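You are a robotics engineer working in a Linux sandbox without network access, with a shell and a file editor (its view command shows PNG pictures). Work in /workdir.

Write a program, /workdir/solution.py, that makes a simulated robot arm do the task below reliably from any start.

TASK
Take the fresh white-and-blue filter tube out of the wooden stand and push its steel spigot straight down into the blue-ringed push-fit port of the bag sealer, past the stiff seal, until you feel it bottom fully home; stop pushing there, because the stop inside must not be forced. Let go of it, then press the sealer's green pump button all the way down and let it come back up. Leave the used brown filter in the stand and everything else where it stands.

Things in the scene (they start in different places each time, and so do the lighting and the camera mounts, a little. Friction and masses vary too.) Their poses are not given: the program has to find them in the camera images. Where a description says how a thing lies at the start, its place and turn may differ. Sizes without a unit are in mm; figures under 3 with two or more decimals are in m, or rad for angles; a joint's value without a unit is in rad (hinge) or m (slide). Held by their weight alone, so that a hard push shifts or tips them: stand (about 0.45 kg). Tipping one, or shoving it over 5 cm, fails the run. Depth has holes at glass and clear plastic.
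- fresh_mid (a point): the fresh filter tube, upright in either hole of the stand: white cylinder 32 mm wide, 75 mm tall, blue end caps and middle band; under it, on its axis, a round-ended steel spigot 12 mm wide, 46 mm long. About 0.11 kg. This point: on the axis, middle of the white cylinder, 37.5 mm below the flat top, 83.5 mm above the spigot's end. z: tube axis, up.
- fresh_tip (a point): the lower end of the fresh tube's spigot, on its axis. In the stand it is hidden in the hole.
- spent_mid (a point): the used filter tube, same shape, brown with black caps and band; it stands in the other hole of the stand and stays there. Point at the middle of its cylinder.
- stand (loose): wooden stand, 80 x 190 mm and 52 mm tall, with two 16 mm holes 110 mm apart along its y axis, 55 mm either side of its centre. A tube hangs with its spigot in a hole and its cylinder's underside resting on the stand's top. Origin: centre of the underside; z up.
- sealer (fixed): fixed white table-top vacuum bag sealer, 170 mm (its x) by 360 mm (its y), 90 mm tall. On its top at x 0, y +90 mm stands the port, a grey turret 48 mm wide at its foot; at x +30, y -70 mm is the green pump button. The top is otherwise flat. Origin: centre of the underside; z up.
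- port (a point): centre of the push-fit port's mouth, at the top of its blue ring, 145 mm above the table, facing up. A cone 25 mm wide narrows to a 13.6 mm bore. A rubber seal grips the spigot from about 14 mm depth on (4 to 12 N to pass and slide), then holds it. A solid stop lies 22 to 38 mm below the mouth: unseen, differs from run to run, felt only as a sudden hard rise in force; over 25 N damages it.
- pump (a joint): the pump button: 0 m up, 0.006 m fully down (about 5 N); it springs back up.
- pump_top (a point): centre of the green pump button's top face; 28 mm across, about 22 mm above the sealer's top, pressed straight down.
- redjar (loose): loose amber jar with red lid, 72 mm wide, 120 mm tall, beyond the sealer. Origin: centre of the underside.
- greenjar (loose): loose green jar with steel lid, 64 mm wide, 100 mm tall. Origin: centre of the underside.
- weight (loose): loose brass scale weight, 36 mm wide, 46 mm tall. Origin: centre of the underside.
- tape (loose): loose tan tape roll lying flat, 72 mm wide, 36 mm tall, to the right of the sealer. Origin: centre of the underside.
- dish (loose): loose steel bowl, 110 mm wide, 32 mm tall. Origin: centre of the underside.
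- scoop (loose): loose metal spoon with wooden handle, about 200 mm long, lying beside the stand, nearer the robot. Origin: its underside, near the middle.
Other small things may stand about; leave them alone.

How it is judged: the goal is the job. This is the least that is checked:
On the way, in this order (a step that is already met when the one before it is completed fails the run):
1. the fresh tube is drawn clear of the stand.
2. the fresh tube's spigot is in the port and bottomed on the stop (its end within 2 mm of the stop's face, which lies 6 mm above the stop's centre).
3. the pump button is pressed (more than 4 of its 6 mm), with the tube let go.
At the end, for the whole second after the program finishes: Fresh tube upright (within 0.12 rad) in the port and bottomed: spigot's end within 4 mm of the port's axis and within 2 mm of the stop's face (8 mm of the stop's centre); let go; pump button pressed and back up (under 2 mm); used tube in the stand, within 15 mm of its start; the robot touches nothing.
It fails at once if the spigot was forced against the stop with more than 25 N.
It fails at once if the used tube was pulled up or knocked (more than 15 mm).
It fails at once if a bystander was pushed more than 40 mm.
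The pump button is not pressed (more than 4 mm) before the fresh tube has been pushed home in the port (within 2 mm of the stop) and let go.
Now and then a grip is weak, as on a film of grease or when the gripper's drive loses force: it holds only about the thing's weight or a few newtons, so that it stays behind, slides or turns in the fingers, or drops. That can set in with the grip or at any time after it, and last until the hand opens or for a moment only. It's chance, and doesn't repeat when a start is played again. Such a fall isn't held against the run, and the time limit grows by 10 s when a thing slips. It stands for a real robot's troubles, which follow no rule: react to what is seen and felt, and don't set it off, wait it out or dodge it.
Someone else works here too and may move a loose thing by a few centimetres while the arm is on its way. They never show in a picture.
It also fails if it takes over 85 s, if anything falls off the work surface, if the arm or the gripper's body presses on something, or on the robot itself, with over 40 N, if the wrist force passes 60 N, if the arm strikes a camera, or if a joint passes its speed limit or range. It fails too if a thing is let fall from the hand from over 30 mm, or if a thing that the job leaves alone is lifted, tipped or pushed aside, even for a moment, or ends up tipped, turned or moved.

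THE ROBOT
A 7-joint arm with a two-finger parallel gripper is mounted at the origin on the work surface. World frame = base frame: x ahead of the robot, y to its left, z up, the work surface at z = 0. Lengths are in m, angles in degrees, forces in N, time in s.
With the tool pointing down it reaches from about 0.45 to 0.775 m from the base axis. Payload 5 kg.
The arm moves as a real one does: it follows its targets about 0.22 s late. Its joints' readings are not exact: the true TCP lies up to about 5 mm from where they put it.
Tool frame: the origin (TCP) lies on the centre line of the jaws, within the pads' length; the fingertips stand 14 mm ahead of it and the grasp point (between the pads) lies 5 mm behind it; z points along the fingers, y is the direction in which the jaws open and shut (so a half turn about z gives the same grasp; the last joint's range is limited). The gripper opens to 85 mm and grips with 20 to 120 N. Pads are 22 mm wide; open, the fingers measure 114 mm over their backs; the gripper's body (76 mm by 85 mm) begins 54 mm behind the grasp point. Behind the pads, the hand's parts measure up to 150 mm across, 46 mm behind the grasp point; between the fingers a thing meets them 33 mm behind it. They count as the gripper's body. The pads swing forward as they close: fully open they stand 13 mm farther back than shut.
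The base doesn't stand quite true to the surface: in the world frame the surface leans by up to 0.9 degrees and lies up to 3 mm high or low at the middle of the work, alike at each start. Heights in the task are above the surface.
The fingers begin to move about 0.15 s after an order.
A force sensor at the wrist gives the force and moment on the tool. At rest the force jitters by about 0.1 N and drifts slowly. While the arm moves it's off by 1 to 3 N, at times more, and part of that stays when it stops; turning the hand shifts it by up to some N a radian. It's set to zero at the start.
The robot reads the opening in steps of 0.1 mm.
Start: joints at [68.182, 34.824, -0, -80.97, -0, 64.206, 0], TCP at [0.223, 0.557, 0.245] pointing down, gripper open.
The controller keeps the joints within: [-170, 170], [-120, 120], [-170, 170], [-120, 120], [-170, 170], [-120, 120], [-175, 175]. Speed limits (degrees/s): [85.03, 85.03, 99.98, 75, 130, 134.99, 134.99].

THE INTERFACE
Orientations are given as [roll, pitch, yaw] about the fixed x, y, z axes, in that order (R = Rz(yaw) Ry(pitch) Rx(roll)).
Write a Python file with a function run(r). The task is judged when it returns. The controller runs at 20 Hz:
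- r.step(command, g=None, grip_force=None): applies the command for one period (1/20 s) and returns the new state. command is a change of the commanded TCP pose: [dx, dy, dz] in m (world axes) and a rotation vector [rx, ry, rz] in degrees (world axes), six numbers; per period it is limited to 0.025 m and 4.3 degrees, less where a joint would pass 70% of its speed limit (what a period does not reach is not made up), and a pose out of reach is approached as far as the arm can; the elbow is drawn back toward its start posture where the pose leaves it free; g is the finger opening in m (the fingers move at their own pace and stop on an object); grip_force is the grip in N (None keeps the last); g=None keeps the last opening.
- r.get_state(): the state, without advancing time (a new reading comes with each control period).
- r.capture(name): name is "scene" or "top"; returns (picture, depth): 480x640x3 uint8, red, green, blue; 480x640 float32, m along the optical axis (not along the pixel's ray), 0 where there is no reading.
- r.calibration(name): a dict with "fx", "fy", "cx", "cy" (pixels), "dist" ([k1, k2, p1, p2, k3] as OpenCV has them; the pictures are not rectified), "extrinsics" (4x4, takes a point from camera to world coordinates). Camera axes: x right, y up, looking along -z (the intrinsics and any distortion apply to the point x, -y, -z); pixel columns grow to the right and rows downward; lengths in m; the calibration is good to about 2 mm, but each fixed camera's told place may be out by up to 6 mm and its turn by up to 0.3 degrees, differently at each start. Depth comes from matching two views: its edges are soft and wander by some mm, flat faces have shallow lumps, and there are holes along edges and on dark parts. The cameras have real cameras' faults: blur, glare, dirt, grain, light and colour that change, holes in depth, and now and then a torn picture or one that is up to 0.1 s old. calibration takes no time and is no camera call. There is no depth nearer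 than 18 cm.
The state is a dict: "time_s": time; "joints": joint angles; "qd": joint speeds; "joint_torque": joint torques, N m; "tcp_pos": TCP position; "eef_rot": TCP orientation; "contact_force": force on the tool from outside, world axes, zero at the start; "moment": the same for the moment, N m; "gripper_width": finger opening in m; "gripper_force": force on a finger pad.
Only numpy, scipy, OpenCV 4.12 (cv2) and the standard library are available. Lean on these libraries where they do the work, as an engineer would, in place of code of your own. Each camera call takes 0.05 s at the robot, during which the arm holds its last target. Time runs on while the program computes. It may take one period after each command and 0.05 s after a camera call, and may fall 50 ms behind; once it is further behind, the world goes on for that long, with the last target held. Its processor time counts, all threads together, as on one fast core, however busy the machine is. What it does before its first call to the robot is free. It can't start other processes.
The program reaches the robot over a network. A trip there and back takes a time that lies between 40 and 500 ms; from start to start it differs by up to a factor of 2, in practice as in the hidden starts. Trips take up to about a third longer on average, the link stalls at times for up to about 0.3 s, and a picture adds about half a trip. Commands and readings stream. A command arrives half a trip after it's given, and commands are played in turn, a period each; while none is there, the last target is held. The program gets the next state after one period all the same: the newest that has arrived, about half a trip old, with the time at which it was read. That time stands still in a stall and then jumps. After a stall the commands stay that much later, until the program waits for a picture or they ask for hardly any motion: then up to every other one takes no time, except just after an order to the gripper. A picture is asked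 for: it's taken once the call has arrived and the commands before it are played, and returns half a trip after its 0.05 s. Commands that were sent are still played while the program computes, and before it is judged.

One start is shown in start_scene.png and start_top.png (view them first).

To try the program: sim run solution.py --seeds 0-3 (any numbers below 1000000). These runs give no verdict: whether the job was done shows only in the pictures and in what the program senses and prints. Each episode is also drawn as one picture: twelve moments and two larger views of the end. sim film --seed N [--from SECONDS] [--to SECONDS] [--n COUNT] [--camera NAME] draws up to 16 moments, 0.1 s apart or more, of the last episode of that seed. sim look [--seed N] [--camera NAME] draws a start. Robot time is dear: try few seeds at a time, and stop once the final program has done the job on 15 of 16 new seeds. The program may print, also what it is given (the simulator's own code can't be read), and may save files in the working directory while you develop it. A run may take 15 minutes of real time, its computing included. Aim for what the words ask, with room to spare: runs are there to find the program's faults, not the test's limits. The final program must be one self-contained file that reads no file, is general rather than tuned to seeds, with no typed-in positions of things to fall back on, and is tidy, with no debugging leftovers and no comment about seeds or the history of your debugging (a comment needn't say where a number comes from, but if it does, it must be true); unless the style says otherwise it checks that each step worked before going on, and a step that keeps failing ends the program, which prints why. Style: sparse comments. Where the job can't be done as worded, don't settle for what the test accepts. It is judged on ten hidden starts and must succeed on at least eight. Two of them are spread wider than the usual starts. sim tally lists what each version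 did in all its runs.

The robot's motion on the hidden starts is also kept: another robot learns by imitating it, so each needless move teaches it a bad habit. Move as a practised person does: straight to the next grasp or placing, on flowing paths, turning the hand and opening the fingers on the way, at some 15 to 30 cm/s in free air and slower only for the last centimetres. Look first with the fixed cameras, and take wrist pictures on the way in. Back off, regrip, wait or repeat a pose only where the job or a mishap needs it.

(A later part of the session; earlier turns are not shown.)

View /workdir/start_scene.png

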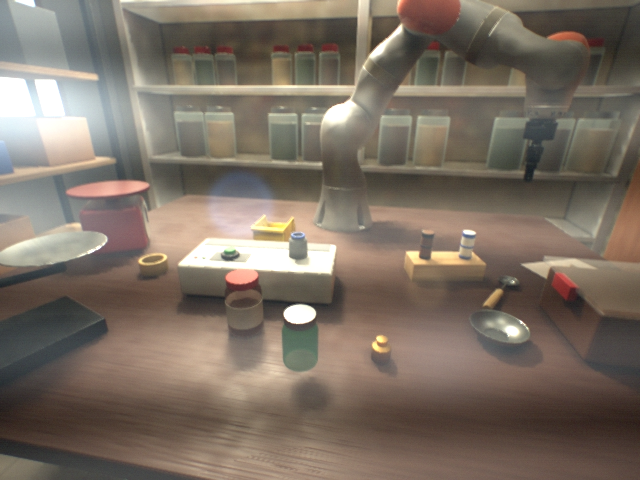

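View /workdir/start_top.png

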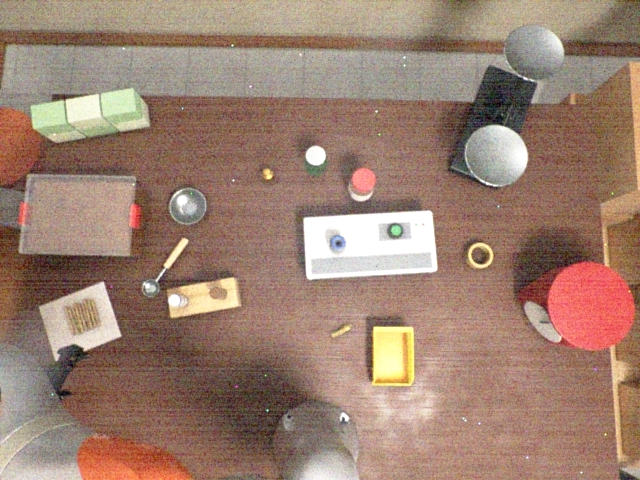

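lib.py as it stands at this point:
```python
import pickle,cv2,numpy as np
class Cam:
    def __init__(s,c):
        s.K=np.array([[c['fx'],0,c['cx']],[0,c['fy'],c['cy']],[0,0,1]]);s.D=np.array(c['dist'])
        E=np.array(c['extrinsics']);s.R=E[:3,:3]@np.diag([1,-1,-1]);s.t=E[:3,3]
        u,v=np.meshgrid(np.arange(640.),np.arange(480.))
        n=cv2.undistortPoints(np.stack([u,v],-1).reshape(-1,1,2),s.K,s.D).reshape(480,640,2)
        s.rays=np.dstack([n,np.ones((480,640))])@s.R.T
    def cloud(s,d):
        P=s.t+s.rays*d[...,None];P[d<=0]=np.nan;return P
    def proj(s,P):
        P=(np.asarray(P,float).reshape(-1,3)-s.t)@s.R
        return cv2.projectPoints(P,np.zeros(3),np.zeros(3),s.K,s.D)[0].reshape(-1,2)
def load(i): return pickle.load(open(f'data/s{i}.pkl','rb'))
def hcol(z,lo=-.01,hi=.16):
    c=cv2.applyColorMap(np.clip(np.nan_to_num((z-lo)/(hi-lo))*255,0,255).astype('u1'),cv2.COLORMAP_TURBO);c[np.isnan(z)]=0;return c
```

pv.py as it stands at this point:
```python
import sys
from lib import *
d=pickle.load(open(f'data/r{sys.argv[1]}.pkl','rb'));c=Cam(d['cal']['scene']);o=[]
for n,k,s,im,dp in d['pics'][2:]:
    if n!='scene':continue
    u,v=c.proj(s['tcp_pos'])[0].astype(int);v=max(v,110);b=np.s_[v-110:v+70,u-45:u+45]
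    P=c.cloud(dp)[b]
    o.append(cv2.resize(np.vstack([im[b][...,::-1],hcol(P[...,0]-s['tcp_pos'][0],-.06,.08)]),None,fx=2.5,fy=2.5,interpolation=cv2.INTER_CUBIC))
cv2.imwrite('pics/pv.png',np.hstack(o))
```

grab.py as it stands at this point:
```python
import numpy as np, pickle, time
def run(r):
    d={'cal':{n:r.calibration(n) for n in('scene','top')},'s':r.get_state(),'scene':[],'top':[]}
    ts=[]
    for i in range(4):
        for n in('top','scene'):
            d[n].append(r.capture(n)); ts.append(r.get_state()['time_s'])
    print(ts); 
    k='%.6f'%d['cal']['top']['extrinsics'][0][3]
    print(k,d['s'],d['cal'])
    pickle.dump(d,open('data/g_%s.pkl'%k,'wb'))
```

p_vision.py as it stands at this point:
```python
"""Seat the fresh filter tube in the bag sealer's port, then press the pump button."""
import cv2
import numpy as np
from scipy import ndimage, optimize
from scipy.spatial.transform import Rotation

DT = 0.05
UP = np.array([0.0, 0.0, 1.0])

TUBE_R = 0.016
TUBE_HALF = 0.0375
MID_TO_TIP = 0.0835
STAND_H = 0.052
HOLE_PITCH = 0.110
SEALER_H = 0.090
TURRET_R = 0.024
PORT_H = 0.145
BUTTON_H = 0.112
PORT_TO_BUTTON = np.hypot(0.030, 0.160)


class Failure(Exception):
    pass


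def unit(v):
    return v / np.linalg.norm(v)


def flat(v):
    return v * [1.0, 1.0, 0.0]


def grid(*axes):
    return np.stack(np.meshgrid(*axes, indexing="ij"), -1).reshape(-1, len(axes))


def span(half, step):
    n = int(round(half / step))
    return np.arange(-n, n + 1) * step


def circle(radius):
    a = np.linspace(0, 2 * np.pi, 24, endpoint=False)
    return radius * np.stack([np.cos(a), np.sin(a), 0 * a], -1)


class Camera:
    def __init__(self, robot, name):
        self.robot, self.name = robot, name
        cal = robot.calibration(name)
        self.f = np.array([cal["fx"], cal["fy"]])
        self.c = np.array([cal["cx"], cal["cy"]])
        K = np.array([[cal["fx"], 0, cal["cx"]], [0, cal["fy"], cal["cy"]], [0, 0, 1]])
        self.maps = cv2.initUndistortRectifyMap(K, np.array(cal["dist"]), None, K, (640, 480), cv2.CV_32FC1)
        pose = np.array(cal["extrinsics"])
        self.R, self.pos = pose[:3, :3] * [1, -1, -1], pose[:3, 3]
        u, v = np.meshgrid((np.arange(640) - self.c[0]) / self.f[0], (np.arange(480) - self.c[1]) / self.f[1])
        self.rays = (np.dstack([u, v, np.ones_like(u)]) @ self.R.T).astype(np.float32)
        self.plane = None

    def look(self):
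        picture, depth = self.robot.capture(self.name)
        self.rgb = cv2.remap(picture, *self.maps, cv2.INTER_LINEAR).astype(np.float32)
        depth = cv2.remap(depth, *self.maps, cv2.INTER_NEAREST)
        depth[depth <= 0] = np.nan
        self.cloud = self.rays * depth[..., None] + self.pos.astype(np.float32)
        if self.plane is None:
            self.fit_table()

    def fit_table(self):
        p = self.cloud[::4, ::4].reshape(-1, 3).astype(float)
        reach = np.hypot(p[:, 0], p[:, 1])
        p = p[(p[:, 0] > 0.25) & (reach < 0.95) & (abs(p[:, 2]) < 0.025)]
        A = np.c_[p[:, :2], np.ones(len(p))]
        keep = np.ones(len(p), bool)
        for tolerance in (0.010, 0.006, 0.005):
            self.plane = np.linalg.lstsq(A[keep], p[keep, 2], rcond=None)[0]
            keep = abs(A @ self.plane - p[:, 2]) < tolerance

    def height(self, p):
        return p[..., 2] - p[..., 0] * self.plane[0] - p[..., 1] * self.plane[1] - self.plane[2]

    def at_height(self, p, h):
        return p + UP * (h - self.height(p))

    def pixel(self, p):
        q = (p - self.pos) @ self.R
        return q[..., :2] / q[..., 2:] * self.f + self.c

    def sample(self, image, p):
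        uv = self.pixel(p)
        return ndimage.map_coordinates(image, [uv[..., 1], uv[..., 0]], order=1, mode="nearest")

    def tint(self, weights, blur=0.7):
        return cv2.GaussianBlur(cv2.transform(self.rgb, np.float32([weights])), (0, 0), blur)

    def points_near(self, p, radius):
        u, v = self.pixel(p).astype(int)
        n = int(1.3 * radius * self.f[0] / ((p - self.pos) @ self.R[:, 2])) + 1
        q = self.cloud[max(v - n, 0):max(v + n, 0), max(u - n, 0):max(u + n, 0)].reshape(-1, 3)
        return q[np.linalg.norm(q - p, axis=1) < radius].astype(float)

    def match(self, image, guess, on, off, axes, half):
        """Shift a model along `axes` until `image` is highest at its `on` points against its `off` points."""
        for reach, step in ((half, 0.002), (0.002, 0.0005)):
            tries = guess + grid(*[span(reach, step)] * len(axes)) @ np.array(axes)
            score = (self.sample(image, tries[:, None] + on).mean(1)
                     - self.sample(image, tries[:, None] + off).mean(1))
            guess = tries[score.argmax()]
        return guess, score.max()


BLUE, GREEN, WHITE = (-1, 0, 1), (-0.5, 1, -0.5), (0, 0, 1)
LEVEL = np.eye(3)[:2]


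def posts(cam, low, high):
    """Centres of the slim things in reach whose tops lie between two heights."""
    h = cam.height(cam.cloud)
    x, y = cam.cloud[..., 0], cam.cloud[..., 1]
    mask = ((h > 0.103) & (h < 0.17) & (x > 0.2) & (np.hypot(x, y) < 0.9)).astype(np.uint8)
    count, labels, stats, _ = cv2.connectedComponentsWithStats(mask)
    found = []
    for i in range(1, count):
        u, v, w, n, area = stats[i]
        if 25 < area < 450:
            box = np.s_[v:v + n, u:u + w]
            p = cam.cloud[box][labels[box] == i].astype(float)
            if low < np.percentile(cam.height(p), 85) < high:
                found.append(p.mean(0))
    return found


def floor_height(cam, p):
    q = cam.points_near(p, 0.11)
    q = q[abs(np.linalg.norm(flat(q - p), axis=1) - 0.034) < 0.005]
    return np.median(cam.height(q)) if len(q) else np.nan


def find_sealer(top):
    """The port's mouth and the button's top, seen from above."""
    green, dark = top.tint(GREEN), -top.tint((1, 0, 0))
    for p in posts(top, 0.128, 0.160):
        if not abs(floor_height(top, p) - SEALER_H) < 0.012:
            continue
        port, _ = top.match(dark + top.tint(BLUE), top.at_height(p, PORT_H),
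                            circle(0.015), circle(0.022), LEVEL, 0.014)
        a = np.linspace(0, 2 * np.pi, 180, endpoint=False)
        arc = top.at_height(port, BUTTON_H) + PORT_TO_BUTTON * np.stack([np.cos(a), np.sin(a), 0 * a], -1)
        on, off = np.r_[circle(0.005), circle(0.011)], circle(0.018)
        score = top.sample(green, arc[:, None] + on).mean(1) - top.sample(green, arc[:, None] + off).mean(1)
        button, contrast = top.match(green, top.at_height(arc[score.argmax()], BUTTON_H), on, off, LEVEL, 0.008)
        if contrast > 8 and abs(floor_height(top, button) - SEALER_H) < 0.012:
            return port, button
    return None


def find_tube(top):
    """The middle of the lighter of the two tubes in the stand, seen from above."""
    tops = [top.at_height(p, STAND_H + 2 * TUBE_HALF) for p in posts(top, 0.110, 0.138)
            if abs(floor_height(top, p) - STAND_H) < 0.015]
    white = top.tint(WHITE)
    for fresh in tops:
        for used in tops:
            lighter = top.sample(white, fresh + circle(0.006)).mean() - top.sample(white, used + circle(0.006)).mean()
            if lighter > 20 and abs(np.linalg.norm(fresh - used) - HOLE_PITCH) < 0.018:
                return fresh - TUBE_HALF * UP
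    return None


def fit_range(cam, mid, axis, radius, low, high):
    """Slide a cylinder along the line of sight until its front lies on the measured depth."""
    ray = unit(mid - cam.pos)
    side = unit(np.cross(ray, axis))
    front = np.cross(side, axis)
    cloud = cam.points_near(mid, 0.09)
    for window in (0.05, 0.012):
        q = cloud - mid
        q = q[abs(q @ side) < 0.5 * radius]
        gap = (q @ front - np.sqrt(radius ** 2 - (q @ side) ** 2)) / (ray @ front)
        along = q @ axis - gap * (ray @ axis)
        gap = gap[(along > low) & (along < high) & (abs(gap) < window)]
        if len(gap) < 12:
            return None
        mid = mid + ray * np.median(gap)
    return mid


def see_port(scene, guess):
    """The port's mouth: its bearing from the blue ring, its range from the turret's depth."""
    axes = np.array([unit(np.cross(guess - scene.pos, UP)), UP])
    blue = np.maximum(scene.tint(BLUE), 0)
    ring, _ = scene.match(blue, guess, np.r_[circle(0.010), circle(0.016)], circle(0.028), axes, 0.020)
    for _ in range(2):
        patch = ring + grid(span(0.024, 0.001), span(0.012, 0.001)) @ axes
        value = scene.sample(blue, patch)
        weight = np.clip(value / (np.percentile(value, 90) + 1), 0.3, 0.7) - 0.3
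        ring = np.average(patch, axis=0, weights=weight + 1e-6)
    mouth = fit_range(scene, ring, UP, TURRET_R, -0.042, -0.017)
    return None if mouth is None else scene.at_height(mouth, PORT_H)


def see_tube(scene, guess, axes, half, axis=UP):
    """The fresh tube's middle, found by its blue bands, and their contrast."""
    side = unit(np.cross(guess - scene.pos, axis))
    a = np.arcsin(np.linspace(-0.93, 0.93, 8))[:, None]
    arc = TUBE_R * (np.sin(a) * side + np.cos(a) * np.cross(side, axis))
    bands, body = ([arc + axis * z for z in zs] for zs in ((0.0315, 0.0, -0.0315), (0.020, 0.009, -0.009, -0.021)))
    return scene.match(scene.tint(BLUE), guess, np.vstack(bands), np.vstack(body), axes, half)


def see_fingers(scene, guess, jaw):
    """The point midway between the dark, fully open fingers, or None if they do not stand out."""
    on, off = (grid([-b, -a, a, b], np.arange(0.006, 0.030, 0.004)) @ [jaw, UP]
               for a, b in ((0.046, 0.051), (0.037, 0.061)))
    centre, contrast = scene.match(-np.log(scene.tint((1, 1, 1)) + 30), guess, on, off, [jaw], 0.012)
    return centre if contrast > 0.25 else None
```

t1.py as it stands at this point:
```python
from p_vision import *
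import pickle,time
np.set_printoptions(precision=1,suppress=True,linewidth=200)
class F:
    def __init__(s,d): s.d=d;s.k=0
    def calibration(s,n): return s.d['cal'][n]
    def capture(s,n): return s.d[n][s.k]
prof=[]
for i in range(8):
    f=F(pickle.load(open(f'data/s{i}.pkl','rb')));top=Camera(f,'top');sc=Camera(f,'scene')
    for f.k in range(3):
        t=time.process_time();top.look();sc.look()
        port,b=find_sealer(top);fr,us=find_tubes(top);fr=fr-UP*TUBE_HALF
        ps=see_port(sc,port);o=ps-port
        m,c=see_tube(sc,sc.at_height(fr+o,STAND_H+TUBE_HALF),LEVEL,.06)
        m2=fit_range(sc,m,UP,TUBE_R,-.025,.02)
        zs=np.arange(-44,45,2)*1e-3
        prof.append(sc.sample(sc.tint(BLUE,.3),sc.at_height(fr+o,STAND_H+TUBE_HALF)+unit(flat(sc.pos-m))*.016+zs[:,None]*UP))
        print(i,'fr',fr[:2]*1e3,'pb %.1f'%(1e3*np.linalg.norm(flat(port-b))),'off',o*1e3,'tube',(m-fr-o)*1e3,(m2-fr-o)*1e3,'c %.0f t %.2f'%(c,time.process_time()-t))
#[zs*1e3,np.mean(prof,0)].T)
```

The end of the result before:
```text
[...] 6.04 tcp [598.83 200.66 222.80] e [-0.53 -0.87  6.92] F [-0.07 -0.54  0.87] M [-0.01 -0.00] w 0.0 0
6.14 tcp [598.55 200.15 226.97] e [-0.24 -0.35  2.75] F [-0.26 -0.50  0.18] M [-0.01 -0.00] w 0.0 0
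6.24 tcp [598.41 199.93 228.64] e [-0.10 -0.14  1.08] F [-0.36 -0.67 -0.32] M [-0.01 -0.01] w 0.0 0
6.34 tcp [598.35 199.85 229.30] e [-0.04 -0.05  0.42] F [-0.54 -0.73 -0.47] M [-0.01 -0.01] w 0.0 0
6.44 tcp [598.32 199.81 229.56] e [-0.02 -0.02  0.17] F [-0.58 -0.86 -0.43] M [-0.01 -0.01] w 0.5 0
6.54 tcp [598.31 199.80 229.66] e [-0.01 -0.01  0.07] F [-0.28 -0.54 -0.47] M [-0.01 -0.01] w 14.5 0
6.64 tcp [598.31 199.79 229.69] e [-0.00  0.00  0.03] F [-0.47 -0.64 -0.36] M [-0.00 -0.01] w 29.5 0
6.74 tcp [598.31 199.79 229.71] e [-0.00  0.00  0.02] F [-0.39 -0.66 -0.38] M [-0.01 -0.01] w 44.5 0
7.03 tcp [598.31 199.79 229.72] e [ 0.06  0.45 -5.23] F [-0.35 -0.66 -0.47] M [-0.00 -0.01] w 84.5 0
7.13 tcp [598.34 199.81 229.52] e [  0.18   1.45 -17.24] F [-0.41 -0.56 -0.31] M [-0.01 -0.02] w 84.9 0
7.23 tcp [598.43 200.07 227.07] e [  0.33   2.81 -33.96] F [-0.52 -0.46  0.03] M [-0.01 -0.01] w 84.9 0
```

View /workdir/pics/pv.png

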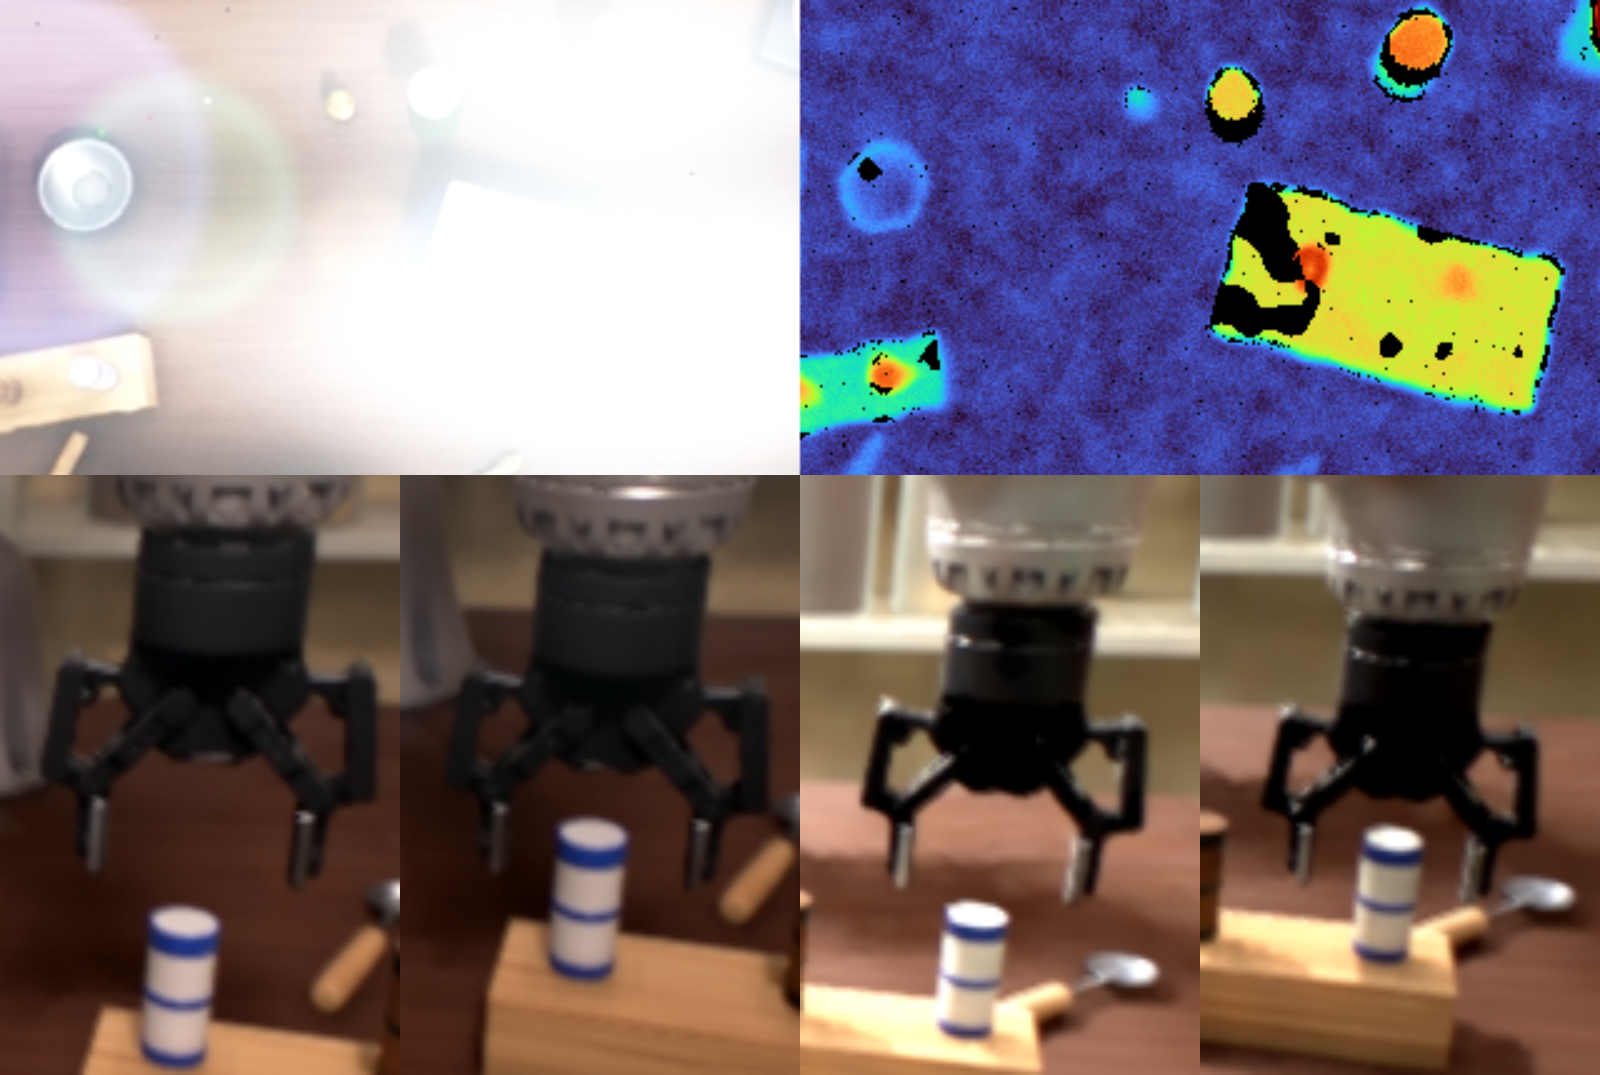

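```bash
cd /workdir; time sim look --seed 12 --camera scene; sim look --seed 11; ls pics | grep -v film
```

```text
picture: /workdir/pics/look_1.png
picture: /workdir/pics/look_2.png
all_scene.png
all_top.png
f.png
look_1.png
look_2.png
pv.png
z.png
z_scene.png
z_top.png

real	0m5.855s
user	0m0.046s
sys	0m0.021s
```

```bash
cd /workdir; for s in 11 $(seq 13 46); do sim look --seed $s --camera scene >/dev/null; done; python3 - <<'E'
import cv2,numpy as np
ims=[]
for s,k in [(11,3),(12,1)]+[(s,s-9) for s in range(13,47)]:
    im=cv2.imread(f'pics/look_{k}.png');sh=im.shape;im=im[170:350,170:520].copy();cv2.putText(im,str(s),(3,15),0,.5,(0,255,0),2);ims.append(im)
print(sh);cv2.imwrite('pics/pv.png',np.vstack([np.hstack(ims[i:i+6]) for i in range(0,36,6)]))
E
```

View /workdir/pics/pv.png

```text
(480, 640, 3)
```

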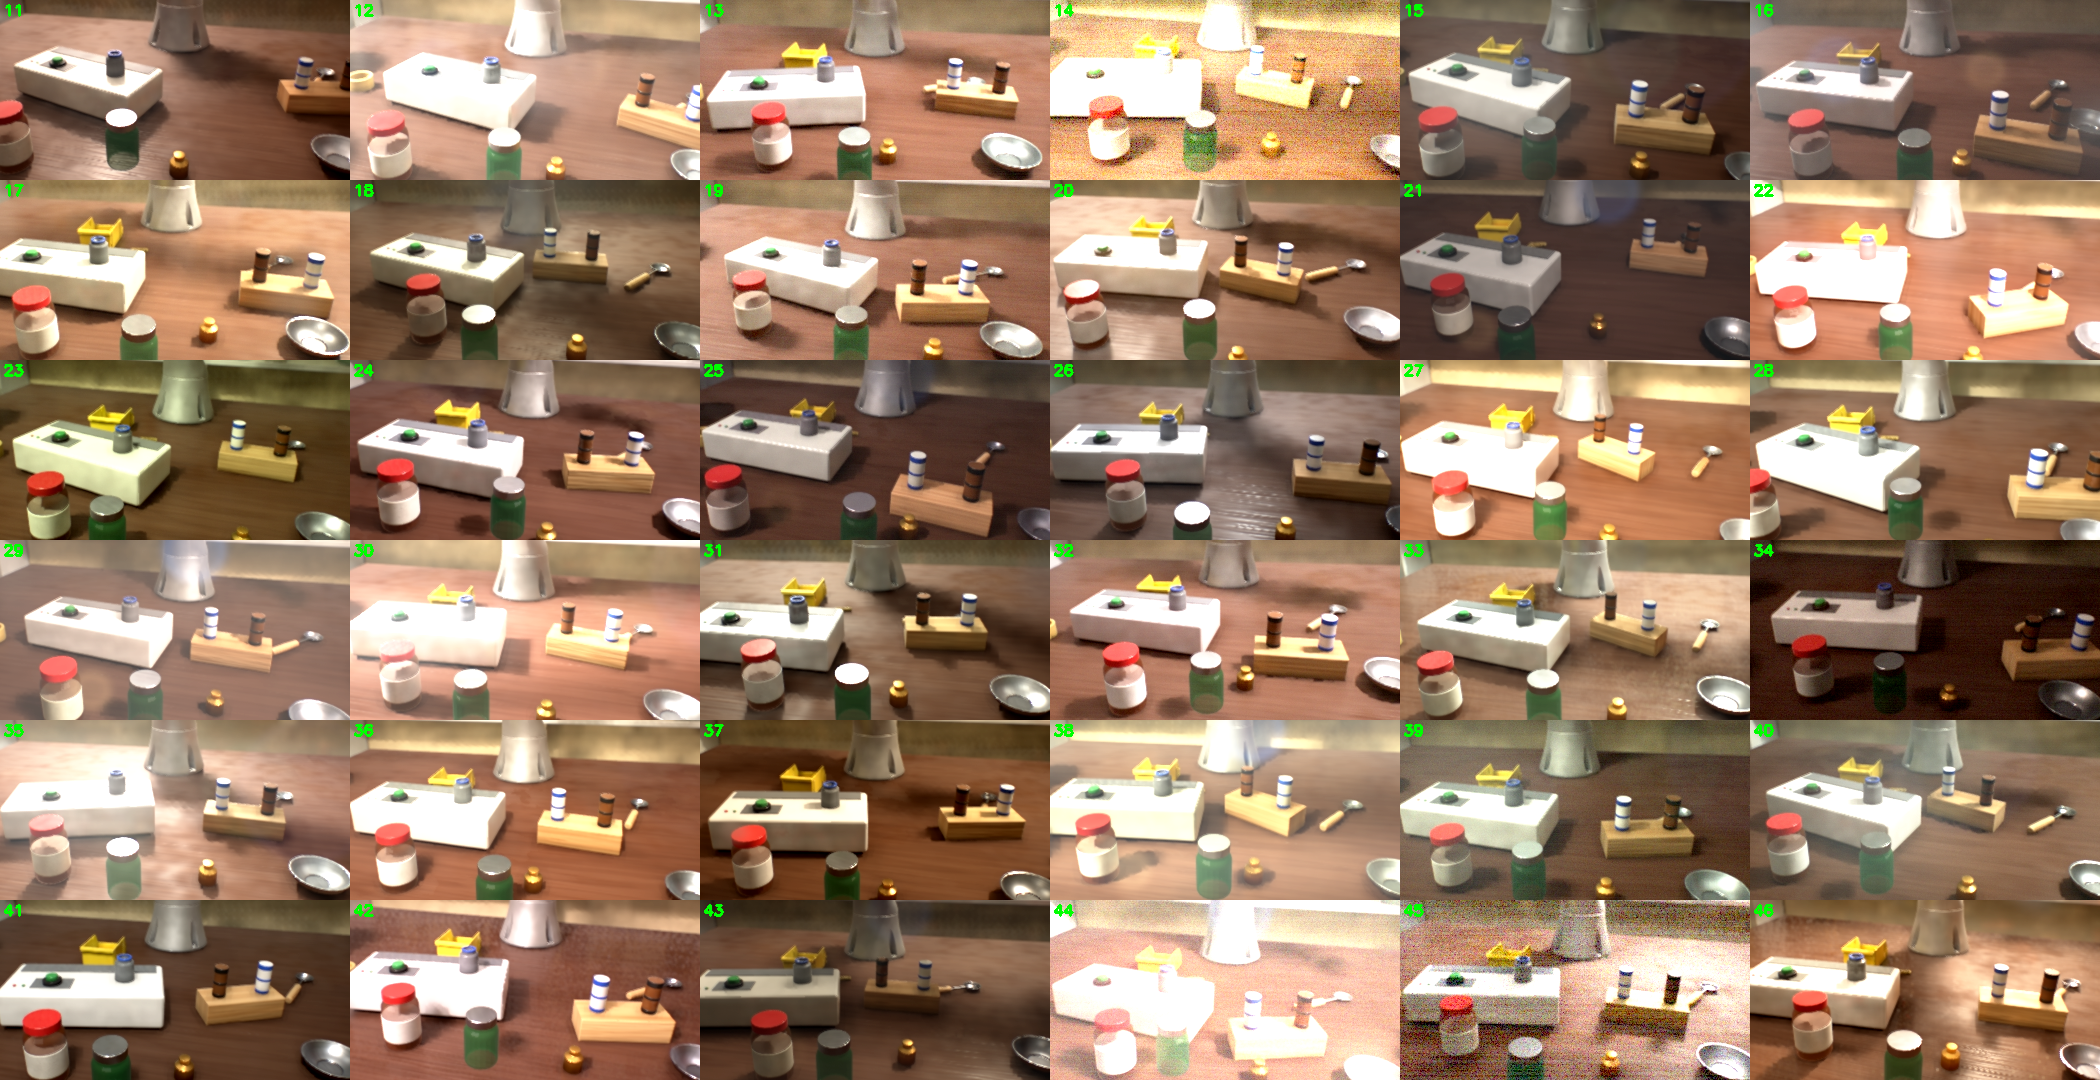

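```bash
cd /workdir; sed -i "s/print(k,d\['s'\],d\['cal'\])/print('KEY',k)/; s/print(ts); //" grab.py
for s in 11 12 14 20 22 23 30 34 35 38 44 45; do k=$(sim run grab.py --seeds $s | grep KEY | awk '{print $2}'); mv data/g_$k.pkl data/s$s.pkl; done
python3 - <<'E'
from lib import *
rows=[]
for i in(12,14,22,30,34,38,44,45):
    d=load(i);row=[]
    for n,(a,b,e,f) in(('top',(180,320,140,480)),('scene',(190,330,170,540))):
        c=Cam(d['cal'][n]);im,dp=d[n][0];P=c.cloud(dp)
        row+=[im[a:b,e:f,::-1],hcol(P[a:b,e:f,2])]
    rows.append(np.hstack(row))
cv2.imwrite('pics/pv.png',cv2.resize(np.vstack(rows),None,fx=1.45,fy=1.45))
E
```

View /workdir/pics/pv.png

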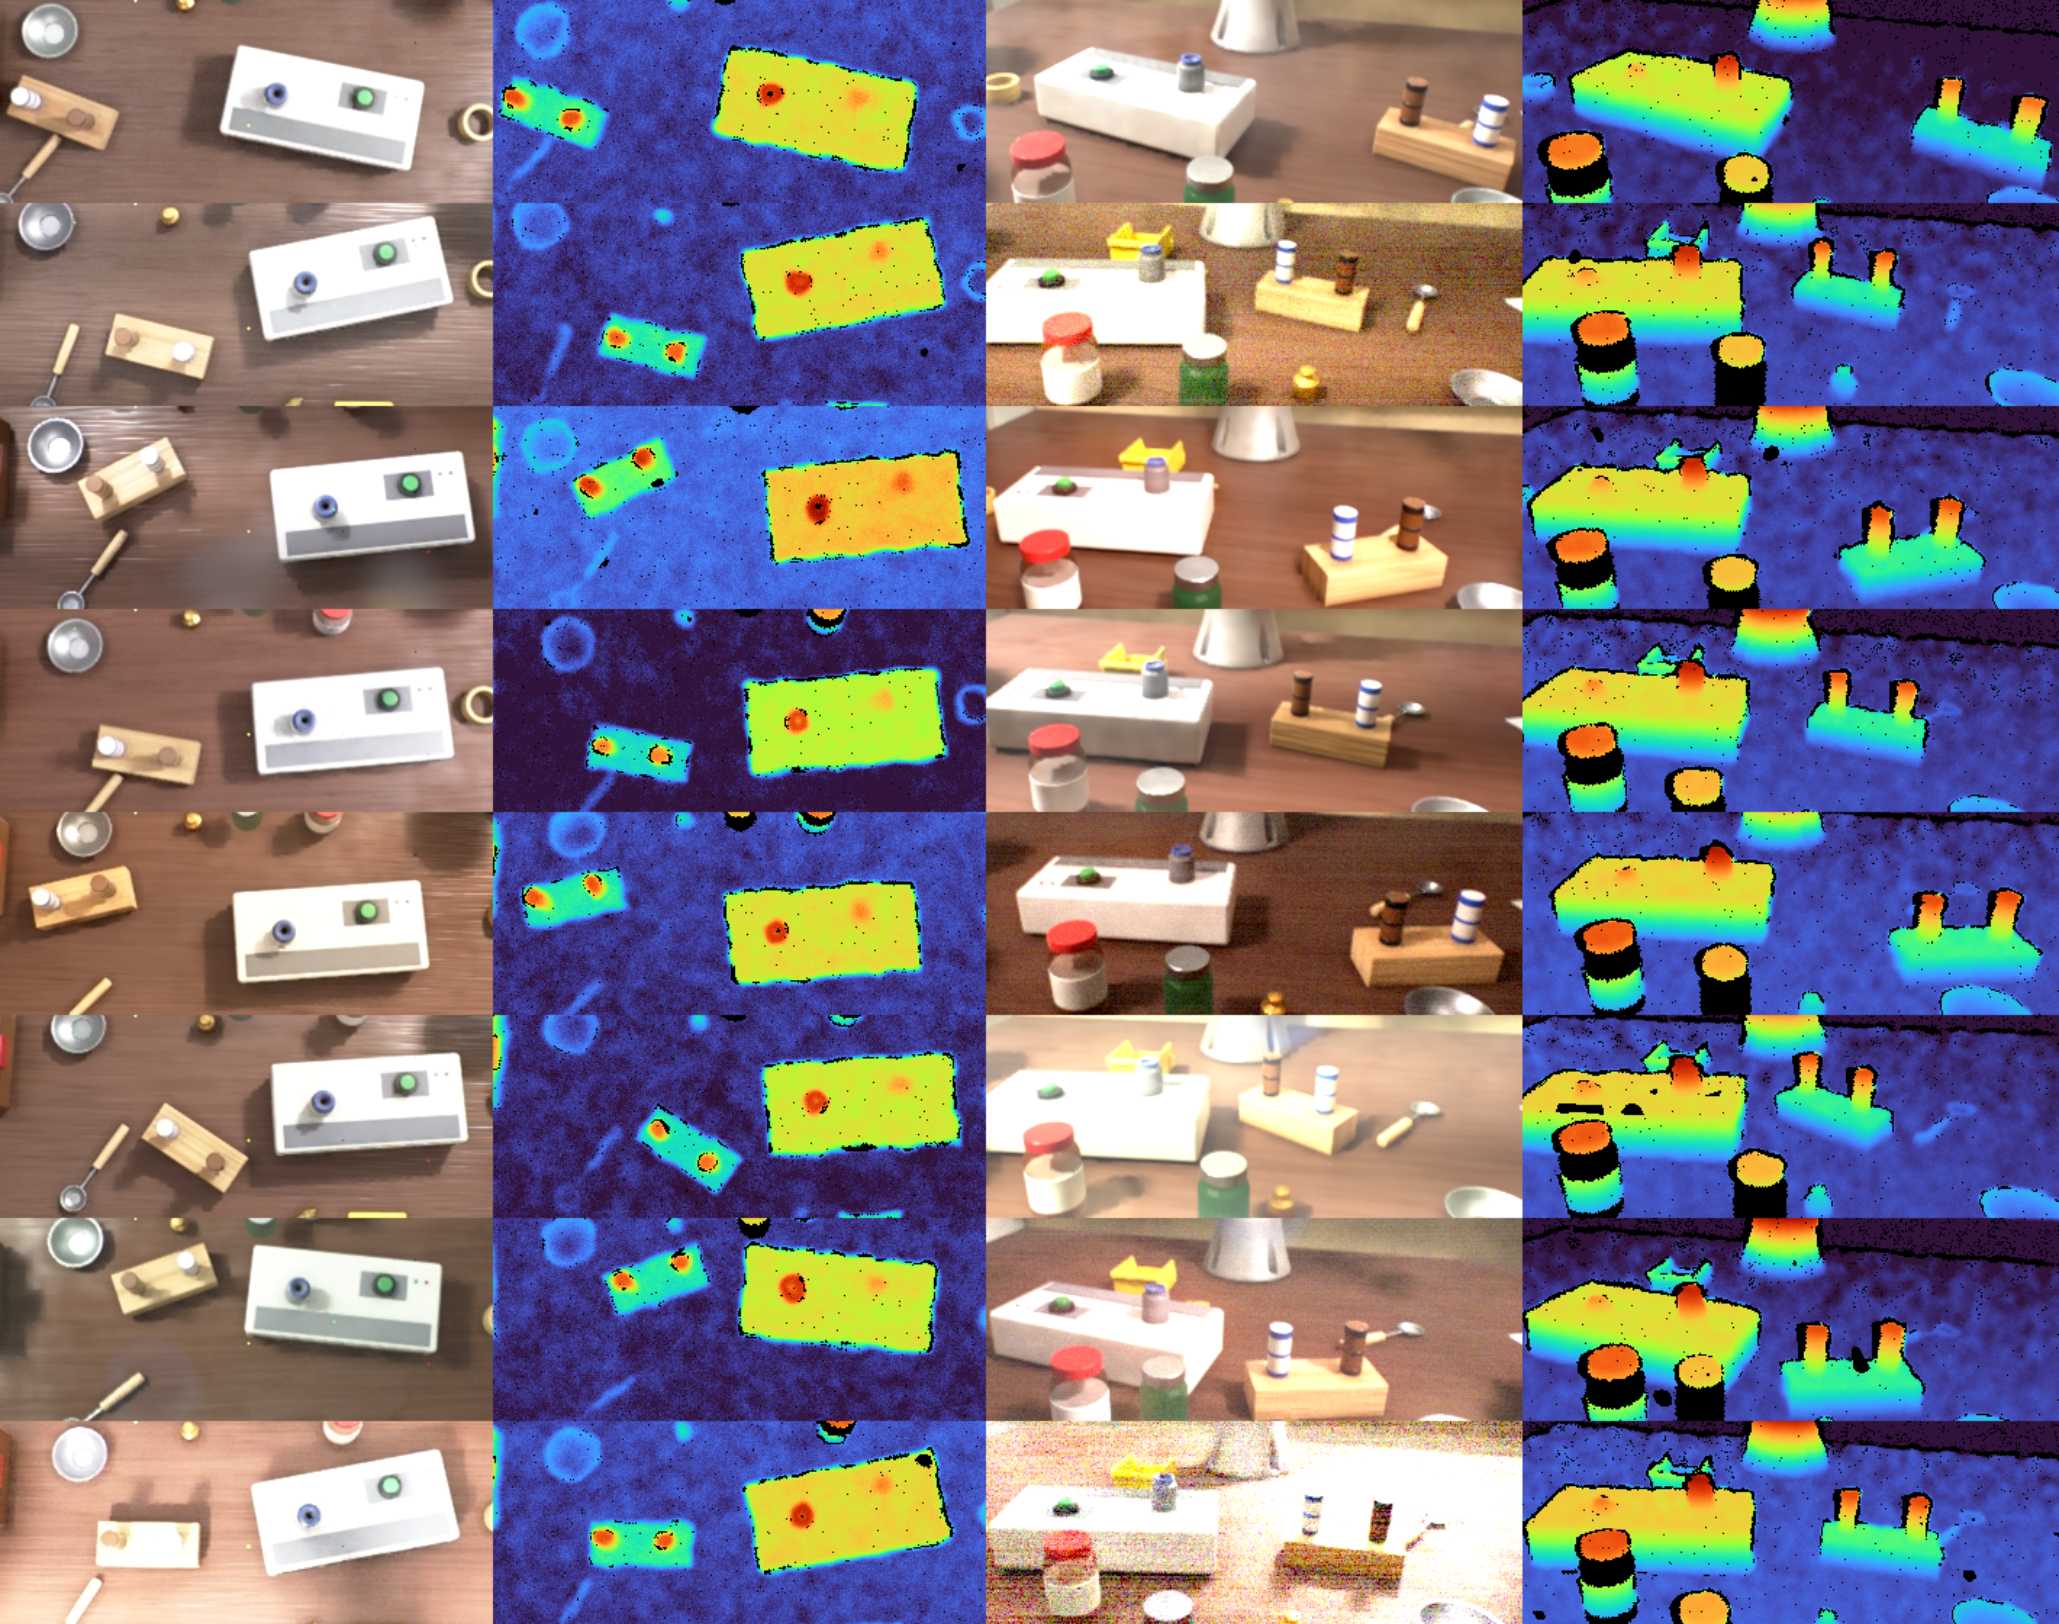

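```bash
cd /workdir; python3 - <<'E'
s=open('p_vision.py').read()
s=s[:s.index('BLUE, GREEN, WHITE')]+'''def posts(cam):
    """The tops of the slim things in reach that stand higher than the sealer."""
    h = cam.height(cam.cloud)
    p = cam.cloud[(h > 0.101) & (h < 0.17)].astype(float)
    p = p[(p[:, 0] > 0.15) & (np.hypot(p[:, 0], p[:, 1]) < 0.9)]
    found = []
    for q in clusters(p, 15):
        centre = np.median(q, axis=0)
        if np.percentile(np.linalg.norm(flat(q - centre), axis=1), 75) < 0.030:
            found.append(cam.at_height(centre, np.percentile(cam.height(q), 90)))
    return found


def stands_on(cam, p, level, radius):
    q = cam.points_near(cam.at_height(p, level / 2), 0.09)
    q = q[abs(np.linalg.norm(flat(q - p), axis=1) - radius) < 0.006]
    return len(q) > 15 and np.mean(abs(cam.height(q) - level) < 0.007) > 0.3


def find_layout(cam):
    """Rough places, by shape alone, of whichever of the port, the button and the two tubes show."""
    found = {}
    tops = [(p, cam.height(p)) for p in posts(cam)]
    on_sealer = [(p, h) for p, h in tops if stands_on(cam, p, SEALER_H, 0.042)]
    for p, h in on_sealer:
        if abs(h - PORT_H) < 0.017:
            found["port"] = cam.at_height(p, PORT_H)
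    for p, h in on_sealer if found else []:
        if h < BUTTON_H + 0.008 and abs(np.linalg.norm(flat(p - found["port"])) - PORT_TO_BUTTON) < 0.02:
            found["button"] = cam.at_height(p, BUTTON_H)
    tubes = [cam.at_height(p, STAND_H + TUBE_HALF) for p, h in tops
             if 0.112 < h < 0.138 and stands_on(cam, p, STAND_H, 0.028)]
    for a, b in itertools.combinations(tubes, 2):
        if abs(np.linalg.norm(a - b) - HOLE_PITCH) < 0.018:
            found["tubes"] = np.array([a, b])
    return found


def fit_upright(cam, mid, radius, low, high):
    """Shift an upright cylinder onto the depth points between two heights; None if it is not there."""
    cloud = cam.points_near(mid + UP * (low + high) / 2, radius + 0.04)
    cloud = cloud[(cloud[:, 2] > mid[2] + low) & (cloud[:, 2] < mid[2] + high), :2]
    if len(cloud) < 25:
        return None
    front = unit(flat(cam.pos - mid))[:2]
    centre = np.median(cloud, axis=0) - 0.8 * radius * front
    q = cloud[(cloud - centre) @ front > 0.2 * radius]
    fit = optimize.least_squares(lambda c: np.linalg.norm(q - c, axis=1) - radius, centre,
                                 loss="soft_l1", f_scale=0.001, max_nfev=12)
    return np.r_[fit.x, mid[2]] if np.median(abs(fit.fun)) < 0.003 else None


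'''+s[s.index('def fit_range'):s.index('def see_port')]+'''def see_port_from_above(top, guess):
    port, contrast = top.match(top.tint((-2, 0, 1)), guess, circle(0.015), circle(0.022), LEVEL, 0.014)
    return port if contrast > 40 else None


def see_button(cam, guess):
    disc = np.r_[circle(0.005), circle(0.011)] - 0.002 * UP
    button, contrast = cam.match(cam.tint(GREEN), guess, disc, circle(0.020), LEVEL, 0.016)
    return button if contrast > 8 else None


def see_port(scene, guess):
    """The port's mouth from the turret's depth, its bearing refined by the blue ring if that shows."""
    mouth = fit_upright(scene, guess, TURRET_R, -0.045, -0.020)
    if mouth is None:
        return None
    side = unit(np.cross(mouth - scene.pos, UP))
    blue = scene.tint(BLUE)
    grey = np.median(scene.sample(blue, mouth + circle(0.012) - 0.035 * UP))
    ring = mouth - 0.003 * UP
    for _ in range(3):
        patch = ring + grid(span(0.024, 0.001), span(0.012, 0.001)) @ [side, UP]
        value = scene.sample(blue, patch) - grey
        peak = np.percentile(value, 90)
        if peak < 15:
            return mouth
        ring = np.average(patch, axis=0, weights=np.clip(value / peak, 0.3, 0.7) - 0.3)
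    ring = fit_range(scene, ring, UP, TURRET_R, -0.042, -0.017)
    if ring is None or np.linalg.norm(flat(ring - mouth)) > 0.007:
        return mouth
    return scene.at_height(ring, PORT_H)


'''+s[s.index('def see_tube'):s.index('def see_fingers')]+'''def see_hand(scene, guess, jaw):
    """The open, downward hand's TCP from the round wrist, refined by the dark outer finger links."""
    wrist = fit_upright(scene, guess, WRIST_R, 0.185, 0.215)
    if wrist is None or np.linalg.norm(wrist - guess) > 0.02:
        return None
    on, off = (grid([*ys, *-np.array(ys)], np.arange(0.052, 0.078, 0.003)) @ [jaw, UP]
               for ys in ((0.060, 0.064), (0.052, 0.072)))
    links, contrast = scene.match(-np.log(scene.tint((1, 0, 0)) + 10), wrist, on, off, [jaw], 0.006)
    return wrist, links, contrast
'''
s=s.replace("import cv2\n","import itertools\n\nimport cv2\n")
s=s.replace("UP = np.array([0.0, 0.0, 1.0])\n","UP = np.array([0.0, 0.0, 1.0])\nLEVEL = np.eye(3)[:2]\nBLUE, GREEN, WHITE = (-1, 0, 1), (-0.5, 1, -0.5), (0, 0, 1)\n")
s=s.replace("PORT_TO_BUTTON = np.hypot(0.030, 0.160)\n","PORT_TO_BUTTON = np.hypot(0.030, 0.160)\nWRIST_R = 0.051\n")
s=s.replace('''class Camera:''','''def clusters(points, least):
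    """Group points that touch when seen from above."""
    if len(points) == 0:
        return []
    cells = tuple(((points[:, :2] - points[:, :2].min(0)) / 0.004).astype(int).T)
    taken = np.zeros((cells[0].max() + 1, cells[1].max() + 1), np.uint8)
    taken[cells] = 1
    labels = cv2.connectedComponents(taken)[1][cells]
    return [points[labels == i] for i in np.flatnonzero(np.bincount(labels) >= least)]


class Camera:''')
open('p_vision.py','w').write(s)
E
cat > t1.py <<'E'
from p_vision import *
import pickle,time,t3
np.set_printoptions(precision=1,suppress=True,linewidth=200)
class F:
    def __init__(s,d): s.d=d;s.k=0
    def calibration(s,n): return s.d['cal'][n]
    def capture(s,n): return s.d[n][s.k]
D=lambda a,b:None if a is None or b is None else (a-b)[:2]*1e3
for i in [*range(8),11,12,14,20,22,23,30,34,35,38,44,45]:
    f=F(pickle.load(open(f'data/s{i}.pkl','rb')));top=Camera(f,'top');sc=Camera(f,'scene')
    for f.k in (0,3):
        t=time.process_time();top.look();sc.look()
        a,b=find_layout(top),find_layout(sc)
        if len(a)<3 or len(b)<3: print(i,'MISSING',list(a),list(b))
        a={**b,**a};b={**a,**b}
        pt=see_port_from_above(top,a['port']);ps=see_port(sc,b['port']);pd=fit_upright(sc,b['port'],TURRET_R,-.045,-.02)
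        bt=see_button(top,a['button']);bs=see_button(sc,b['button'])
        o=ps-(a['port'] if pt is None else pt)
        tu=[fit_upright(sc,t_,TUBE_R,-.025,.02) for t_ in b['tubes']];st=[see_tube(sc,t_,LEVEL,.008) for t_ in tu];k=int(st[1][1]>st[0][1])
        print(i,'off',o[:2]*1e3,'ring',D(ps,pd),'topd',D(pt,a['port']),'but',D(None if bs is None else bs-o,bt),D(bs,b['button']),'tube',D(st[k][0],tu[k]),'%.0f %.0f t%.2f'%(st[k][1],st[1-k][1],time.process_time()-t))
for i in range(11):
    f=t3.F(i);sc=Camera(f,'scene');top=Camera(f,'top');f.k=0;top.look();f.k=1;sc.look()
    o=(see_port(sc,find_layout(sc)['port'])-see_port_from_above(top,find_layout(top)['port']))/2
    for f.k in(2,3):
        sc.look();s=f.d['pics'][f.k][2];t=s['tcp_pos']
        w,l,c=see_hand(sc,t+o,Rotation.from_euler('xyz',s['eef_rot'],degrees=True).apply([0,1,0]))
        print(i,'o/2',o[:2]*1e3,'wrist',D(w,t),'links',D(l,t),'%.2f'%c)
E
OMP_NUM_THREADS=1 python3 t1.py
```

```text
0 off [-10.   -2.1] ring [0.3 1. ] topd [ 2.5 -2. ] but [12.7  4. ] [6. 1.] tube [0. 1.] 60 30 t0.07
0 off [-9.3 -1.8] ring [0.2 1.4] topd [ 1. -2.] but [14.   3.5] [5.5 0.5] tube [1.  1.5] 65 25 t0.06
1 off [ 5.5 -9.6] ring [0.5 0.4] topd [3.  1.5] but [5.7 2.2] [-4.5 -1. ] tube [2.5 0.5] 58 19 t0.07
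1 off [ 5.3 -9.4] ring [ 0.7 -1.4] topd [ 3.5 -1. ] but [6.1 1.8] [-6.  0.] tube [2. 1.] 62 20 t0.07
2 off [-9.   2.7] ring [0.4 0.5] topd [ 2.  -2.5] but [10.9  5.1] [-0.5 -2. ] tube [2.  1.5] 48 31 t0.07
2 off [-6.8  3.9] ring [0.7 1. ] topd [ 2.  -2.5] but [8.6 3.9] [-1.5 -2. ] tube [0.5 3. ] 48 32 t0.06
3 off [1.  5.9] ring [-0.3  0.5] topd [ 1.  -2.5] but [9.5 4.8] [-0.5  2. ] tube [-1.  2.] 55 35 t0.06
3 off [0.4 5.8] ring [-0.4  0.6] topd [ 3.  -5.5] but [13.2  5.8] [1. 3.] tube [0. 2.] 50 40 t0.06
4 off [-1.3 -2.5] ring [-0.2 -0.2] topd [5.  1.5] but [16.1  5.9] [2. 2.] tube [-0.5  0. ] 46 20 t0.07
4 off [-0.8 -2.3] ring [-0.  0.] topd [ 5. -1.] but [7.8 2.3] [-6. -4.] tube [ 0.5 -1. ] 35 16 t0.06
5 off [5.5 0.5] ring [0.  0.3] topd [ 1.5 -4. ] but [9.1 3.4] [-2.  2.] tube [ 1. -1.] 65 31 t0.07
5 off [5.4 0.7] ring [-0.5  0.1] topd [ 3.  -6.5] but [16.5  7.4] [6. 6.] tube [ 0.  -0.5] 72 37 t0.06
6 off [4.  1.6] ring [0.5 0.1] topd [4. 0.] but [10.7  6.3] [1.5 1. ] tube [2.5 1.5] 43 14 t0.06
6 off [2.4 1.4] ring [0.9 0.4] topd [4. 0.] but [12.4  6.5] [ 1.  -0.5] tube [1.  1.5] 43 13 t0.06
7 off [1.4 4.4] ring [0.2 0.2] topd [-2.5 -3. ] but [5.  2.7] [-3.5 -0.5] tube [1.5 1. ] 67 33 t0.08
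7 off [1.4 4.5] ring [ 0.7 -0.4] topd [ 0.5 -3.5] but [5.2 2.6] [-3.  -0.5] tube [2. 1.] 81 39 t0.07
11 off [3.  0.6] ring [-0.   1.5] topd None but None [-1.5 -1.5] tube [1.5 0.5] 53 21 t0.07
11 off [ 3.4 -7.5] ring [0.  1.6] topd None but None [-2.5  0. ] tube [2.5 1.5] 53 21 t0.06
12 off [-1.3 -5. ] ring [0.4 0.5] topd [-1.   4.5] but [11.   6.7] [-0.5  4.5] tube [-1.5  1. ] 68 38 t0.07
12 off [-1.6 -4.8] ring [-0.2  0.8] topd [0.5 1.5] but [10.6  5.9] [0.5 1. ] tube [-1.  1.] 68 38 t0.07
14 off [ 3.9 -4.5] ring [-0.6  1.8] topd [-2.  0.] but [12.   8.4] [5.  4.5] tube [3.5 0.5] 51 45 t0.08
14 off [ 2.2 -5.6] ring [0.1 0. ] topd [-3.5  0.5] but [16.7 12.5] [10.  4.] tube [ 2.  -2.5] 57 43 t0.07
20 off [-4.8  0.3] ring [-0.4  2.2] topd [5. 3.] but [19.9 10. ] [10.   2.5] tube [1.  1.5] 60 25 t0.08
20 off [-4.   0.2] ring [-0.4  1.9] topd [9. 1.] but [10.8  5.9] [-1.  -0.5] tube [-0.5  1. ] 48 21 t0.06
22 off [1.9 6.8] ring [ 1.5 -1. ] topd [ 3. -3.] but [6.6 2.6] [3.5 2.5] tube [2.5 0. ] 60 49 t0.07
22 off [1.  6.5] ring [ 1.3 -0.2] topd [ 2. -5.] but [14.3  6.8] [6.5 3.5] tube [2. 2.] 57 53 t0.07
23 off [-4.1  6.2] ring [-0.2  1.4] topd [-2.  0.] but [7.5 3.8] [-3.5 -0.5] tube [1. 2.] 56 30 t0.07
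23 off [-4.8  5.8] ring [-0.9  2.3] topd [-2.  2.] but [16.2  8.8] [7.  4.5] tube [0. 2.] 53 50 t0.07
30 off [6.5 3.5] ring [ 0.1 -0.8] topd [3.  1.5] but [7.2 8.2] [-2.5  0. ] tube [ 3.5 -1. ] 61 29 t0.07
30 off [5.7 3.9] ring [-1.   2.4] topd [1.5 1.5] but [10.8 10. ] [1.5 1.5] tube [ 3.5 -0.5] 58 34 t0.07
34 off [ 3.5 -1. ] ring [ 0.3 -1. ] topd [ 0.  -0.5] but [5.  3.8] [ 0.  -3.5] tube [0.5 0. ] 85 42 t0.07
34 off [ 5. -1.] ring [ 0.6 -0.7] topd [1.5 0.5] but [2.7 2.8] [-5.5 -4. ] tube [ 0.5 -0.5] 72 37 t0.07
35 off [-4.2 -8. ] ring [ 0.3 -0.7] topd [4. 0.] but [15.9  7.7] [4.5 1.5] tube [ 1.  -0.5] 57 22 t0.07
35 off [-4.8 -8.1] ring [ 0.3 -0.5] topd [5.5 0. ] but [22.6 11.3] [9.5 3.5] tube [-1.  1.] 65 27 t0.06
38 off [-5.9 -9.3] ring [ 0.6 -1.7] topd [-3. -2.] but [20.2 14.3] [14.5  6. ] tube [1.5 0.5] 46 35 t0.07
38 off [-6.8 -9.5] ring [ 0.6 -1.2] topd [0.5 3. ] but [5.2 5.6] [-4.5 -1.5] tube [1. 1.] 61 30 t0.07
44 off [2.2 0.7] ring [ 0.4 -0. ] topd [-1.  -0.5] but None None tube [1.  0.5] 40 29 t0.07
44 off [1.1 0.6] ring [ 0.6 -1.2] topd [-1.5  0. ] but None None tube [1.5 0.5] 44 29 t0.07
45 off [-8.2  3.2] ring [ 0.  -1.1] topd [-1.  1.] but [13.2  6.2] [3. 0.] tube [ 2.  -0.5] 59 31 t0.07
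45 off [-7.5  4.3] ring [ 0.1 -1. ] topd [1.5 0.5] but [4.6 2.9] [-1.  -0.5] tube [0.  2.5] 59 34 t0.06
0 o/2 [-5. -1.] wrist [-4.4  1.1] links [-4.6  0.1] 0.54
0 o/2 [-5. -1.] wrist [-4.7  0.8] links [-4.9 -0.7] 0.55
1 o/2 [ 2.7 -4.8] wrist [1.  1.1] links [1.  1.1] 0.84
1 o/2 [ 2.7 -4.8] wrist [1.8 0.5] links [1.9 1. ] 0.95
2 o/2 [-4.5  1.4] wrist [-2.   1.1] links [-1.9  1.6] 0.76
2 o/2 [-4.5  1.4] wrist [-2.2  2.5] links [-2.2  2.5] 0.80
3 o/2 [0.5 2.9] wrist [-1.   2.6] links [-1.3  1.6] 0.59
3 o/2 [0.5 2.9] wrist [-1.   2.1] links [-1.1  1.6] 0.55
4 o/2 [-0.6 -1.2] wrist [-3.5  0.5] links [-3.2  3.5] 0.57
4 o/2 [-0.6 -1.2] wrist [-4.   1.4] links [-3.9  2.4] 0.48
5 o/2 [2.8 0.2] wrist [3.2 0.3] links [3.4 1.2] 1.13
5 o/2 [2.8 0.2] wrist [2.7 1. ] links [2.7 1. ] 1.07
6 o/2 [2.  0.8] wrist [3.3 0.8] links [3.1 3.8] 0.55
6 o/2 [2.  0.8] wrist [4.2 1.9] links [4.1 3.4] 0.56
7 o/2 [0.7 2.2] wrist [-1.9  4.2] links [-1.9  4.2] 0.46
7 o/2 [0.7 2.2] wrist [-1.5  4.3] links [-1.3  5.8] 0.44
8 o/2 [-0.7 -0.2] wrist [3.2 2.2] links [3.3 2.7] 0.92
8 o/2 [-0.7 -0.2] wrist [3.3 1.5] links [3.5 2.5] 1.16
9 o/2 [-4.3  0.8] wrist [-4.1  1.8] links [-3.9  3.3] 0.93
9 o/2 [-4.3  0.8] wrist [-3.1  2.9] links [-3.1  2.9] 0.76
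10 o/2 [-0.7  2.5] wrist [-2.2  4.8] links [-2.2  5.3] 0.71
10 o/2 [-0.7  2.5] wrist [-2.1  4.3] links [-2.1  4.8] 0.59
```

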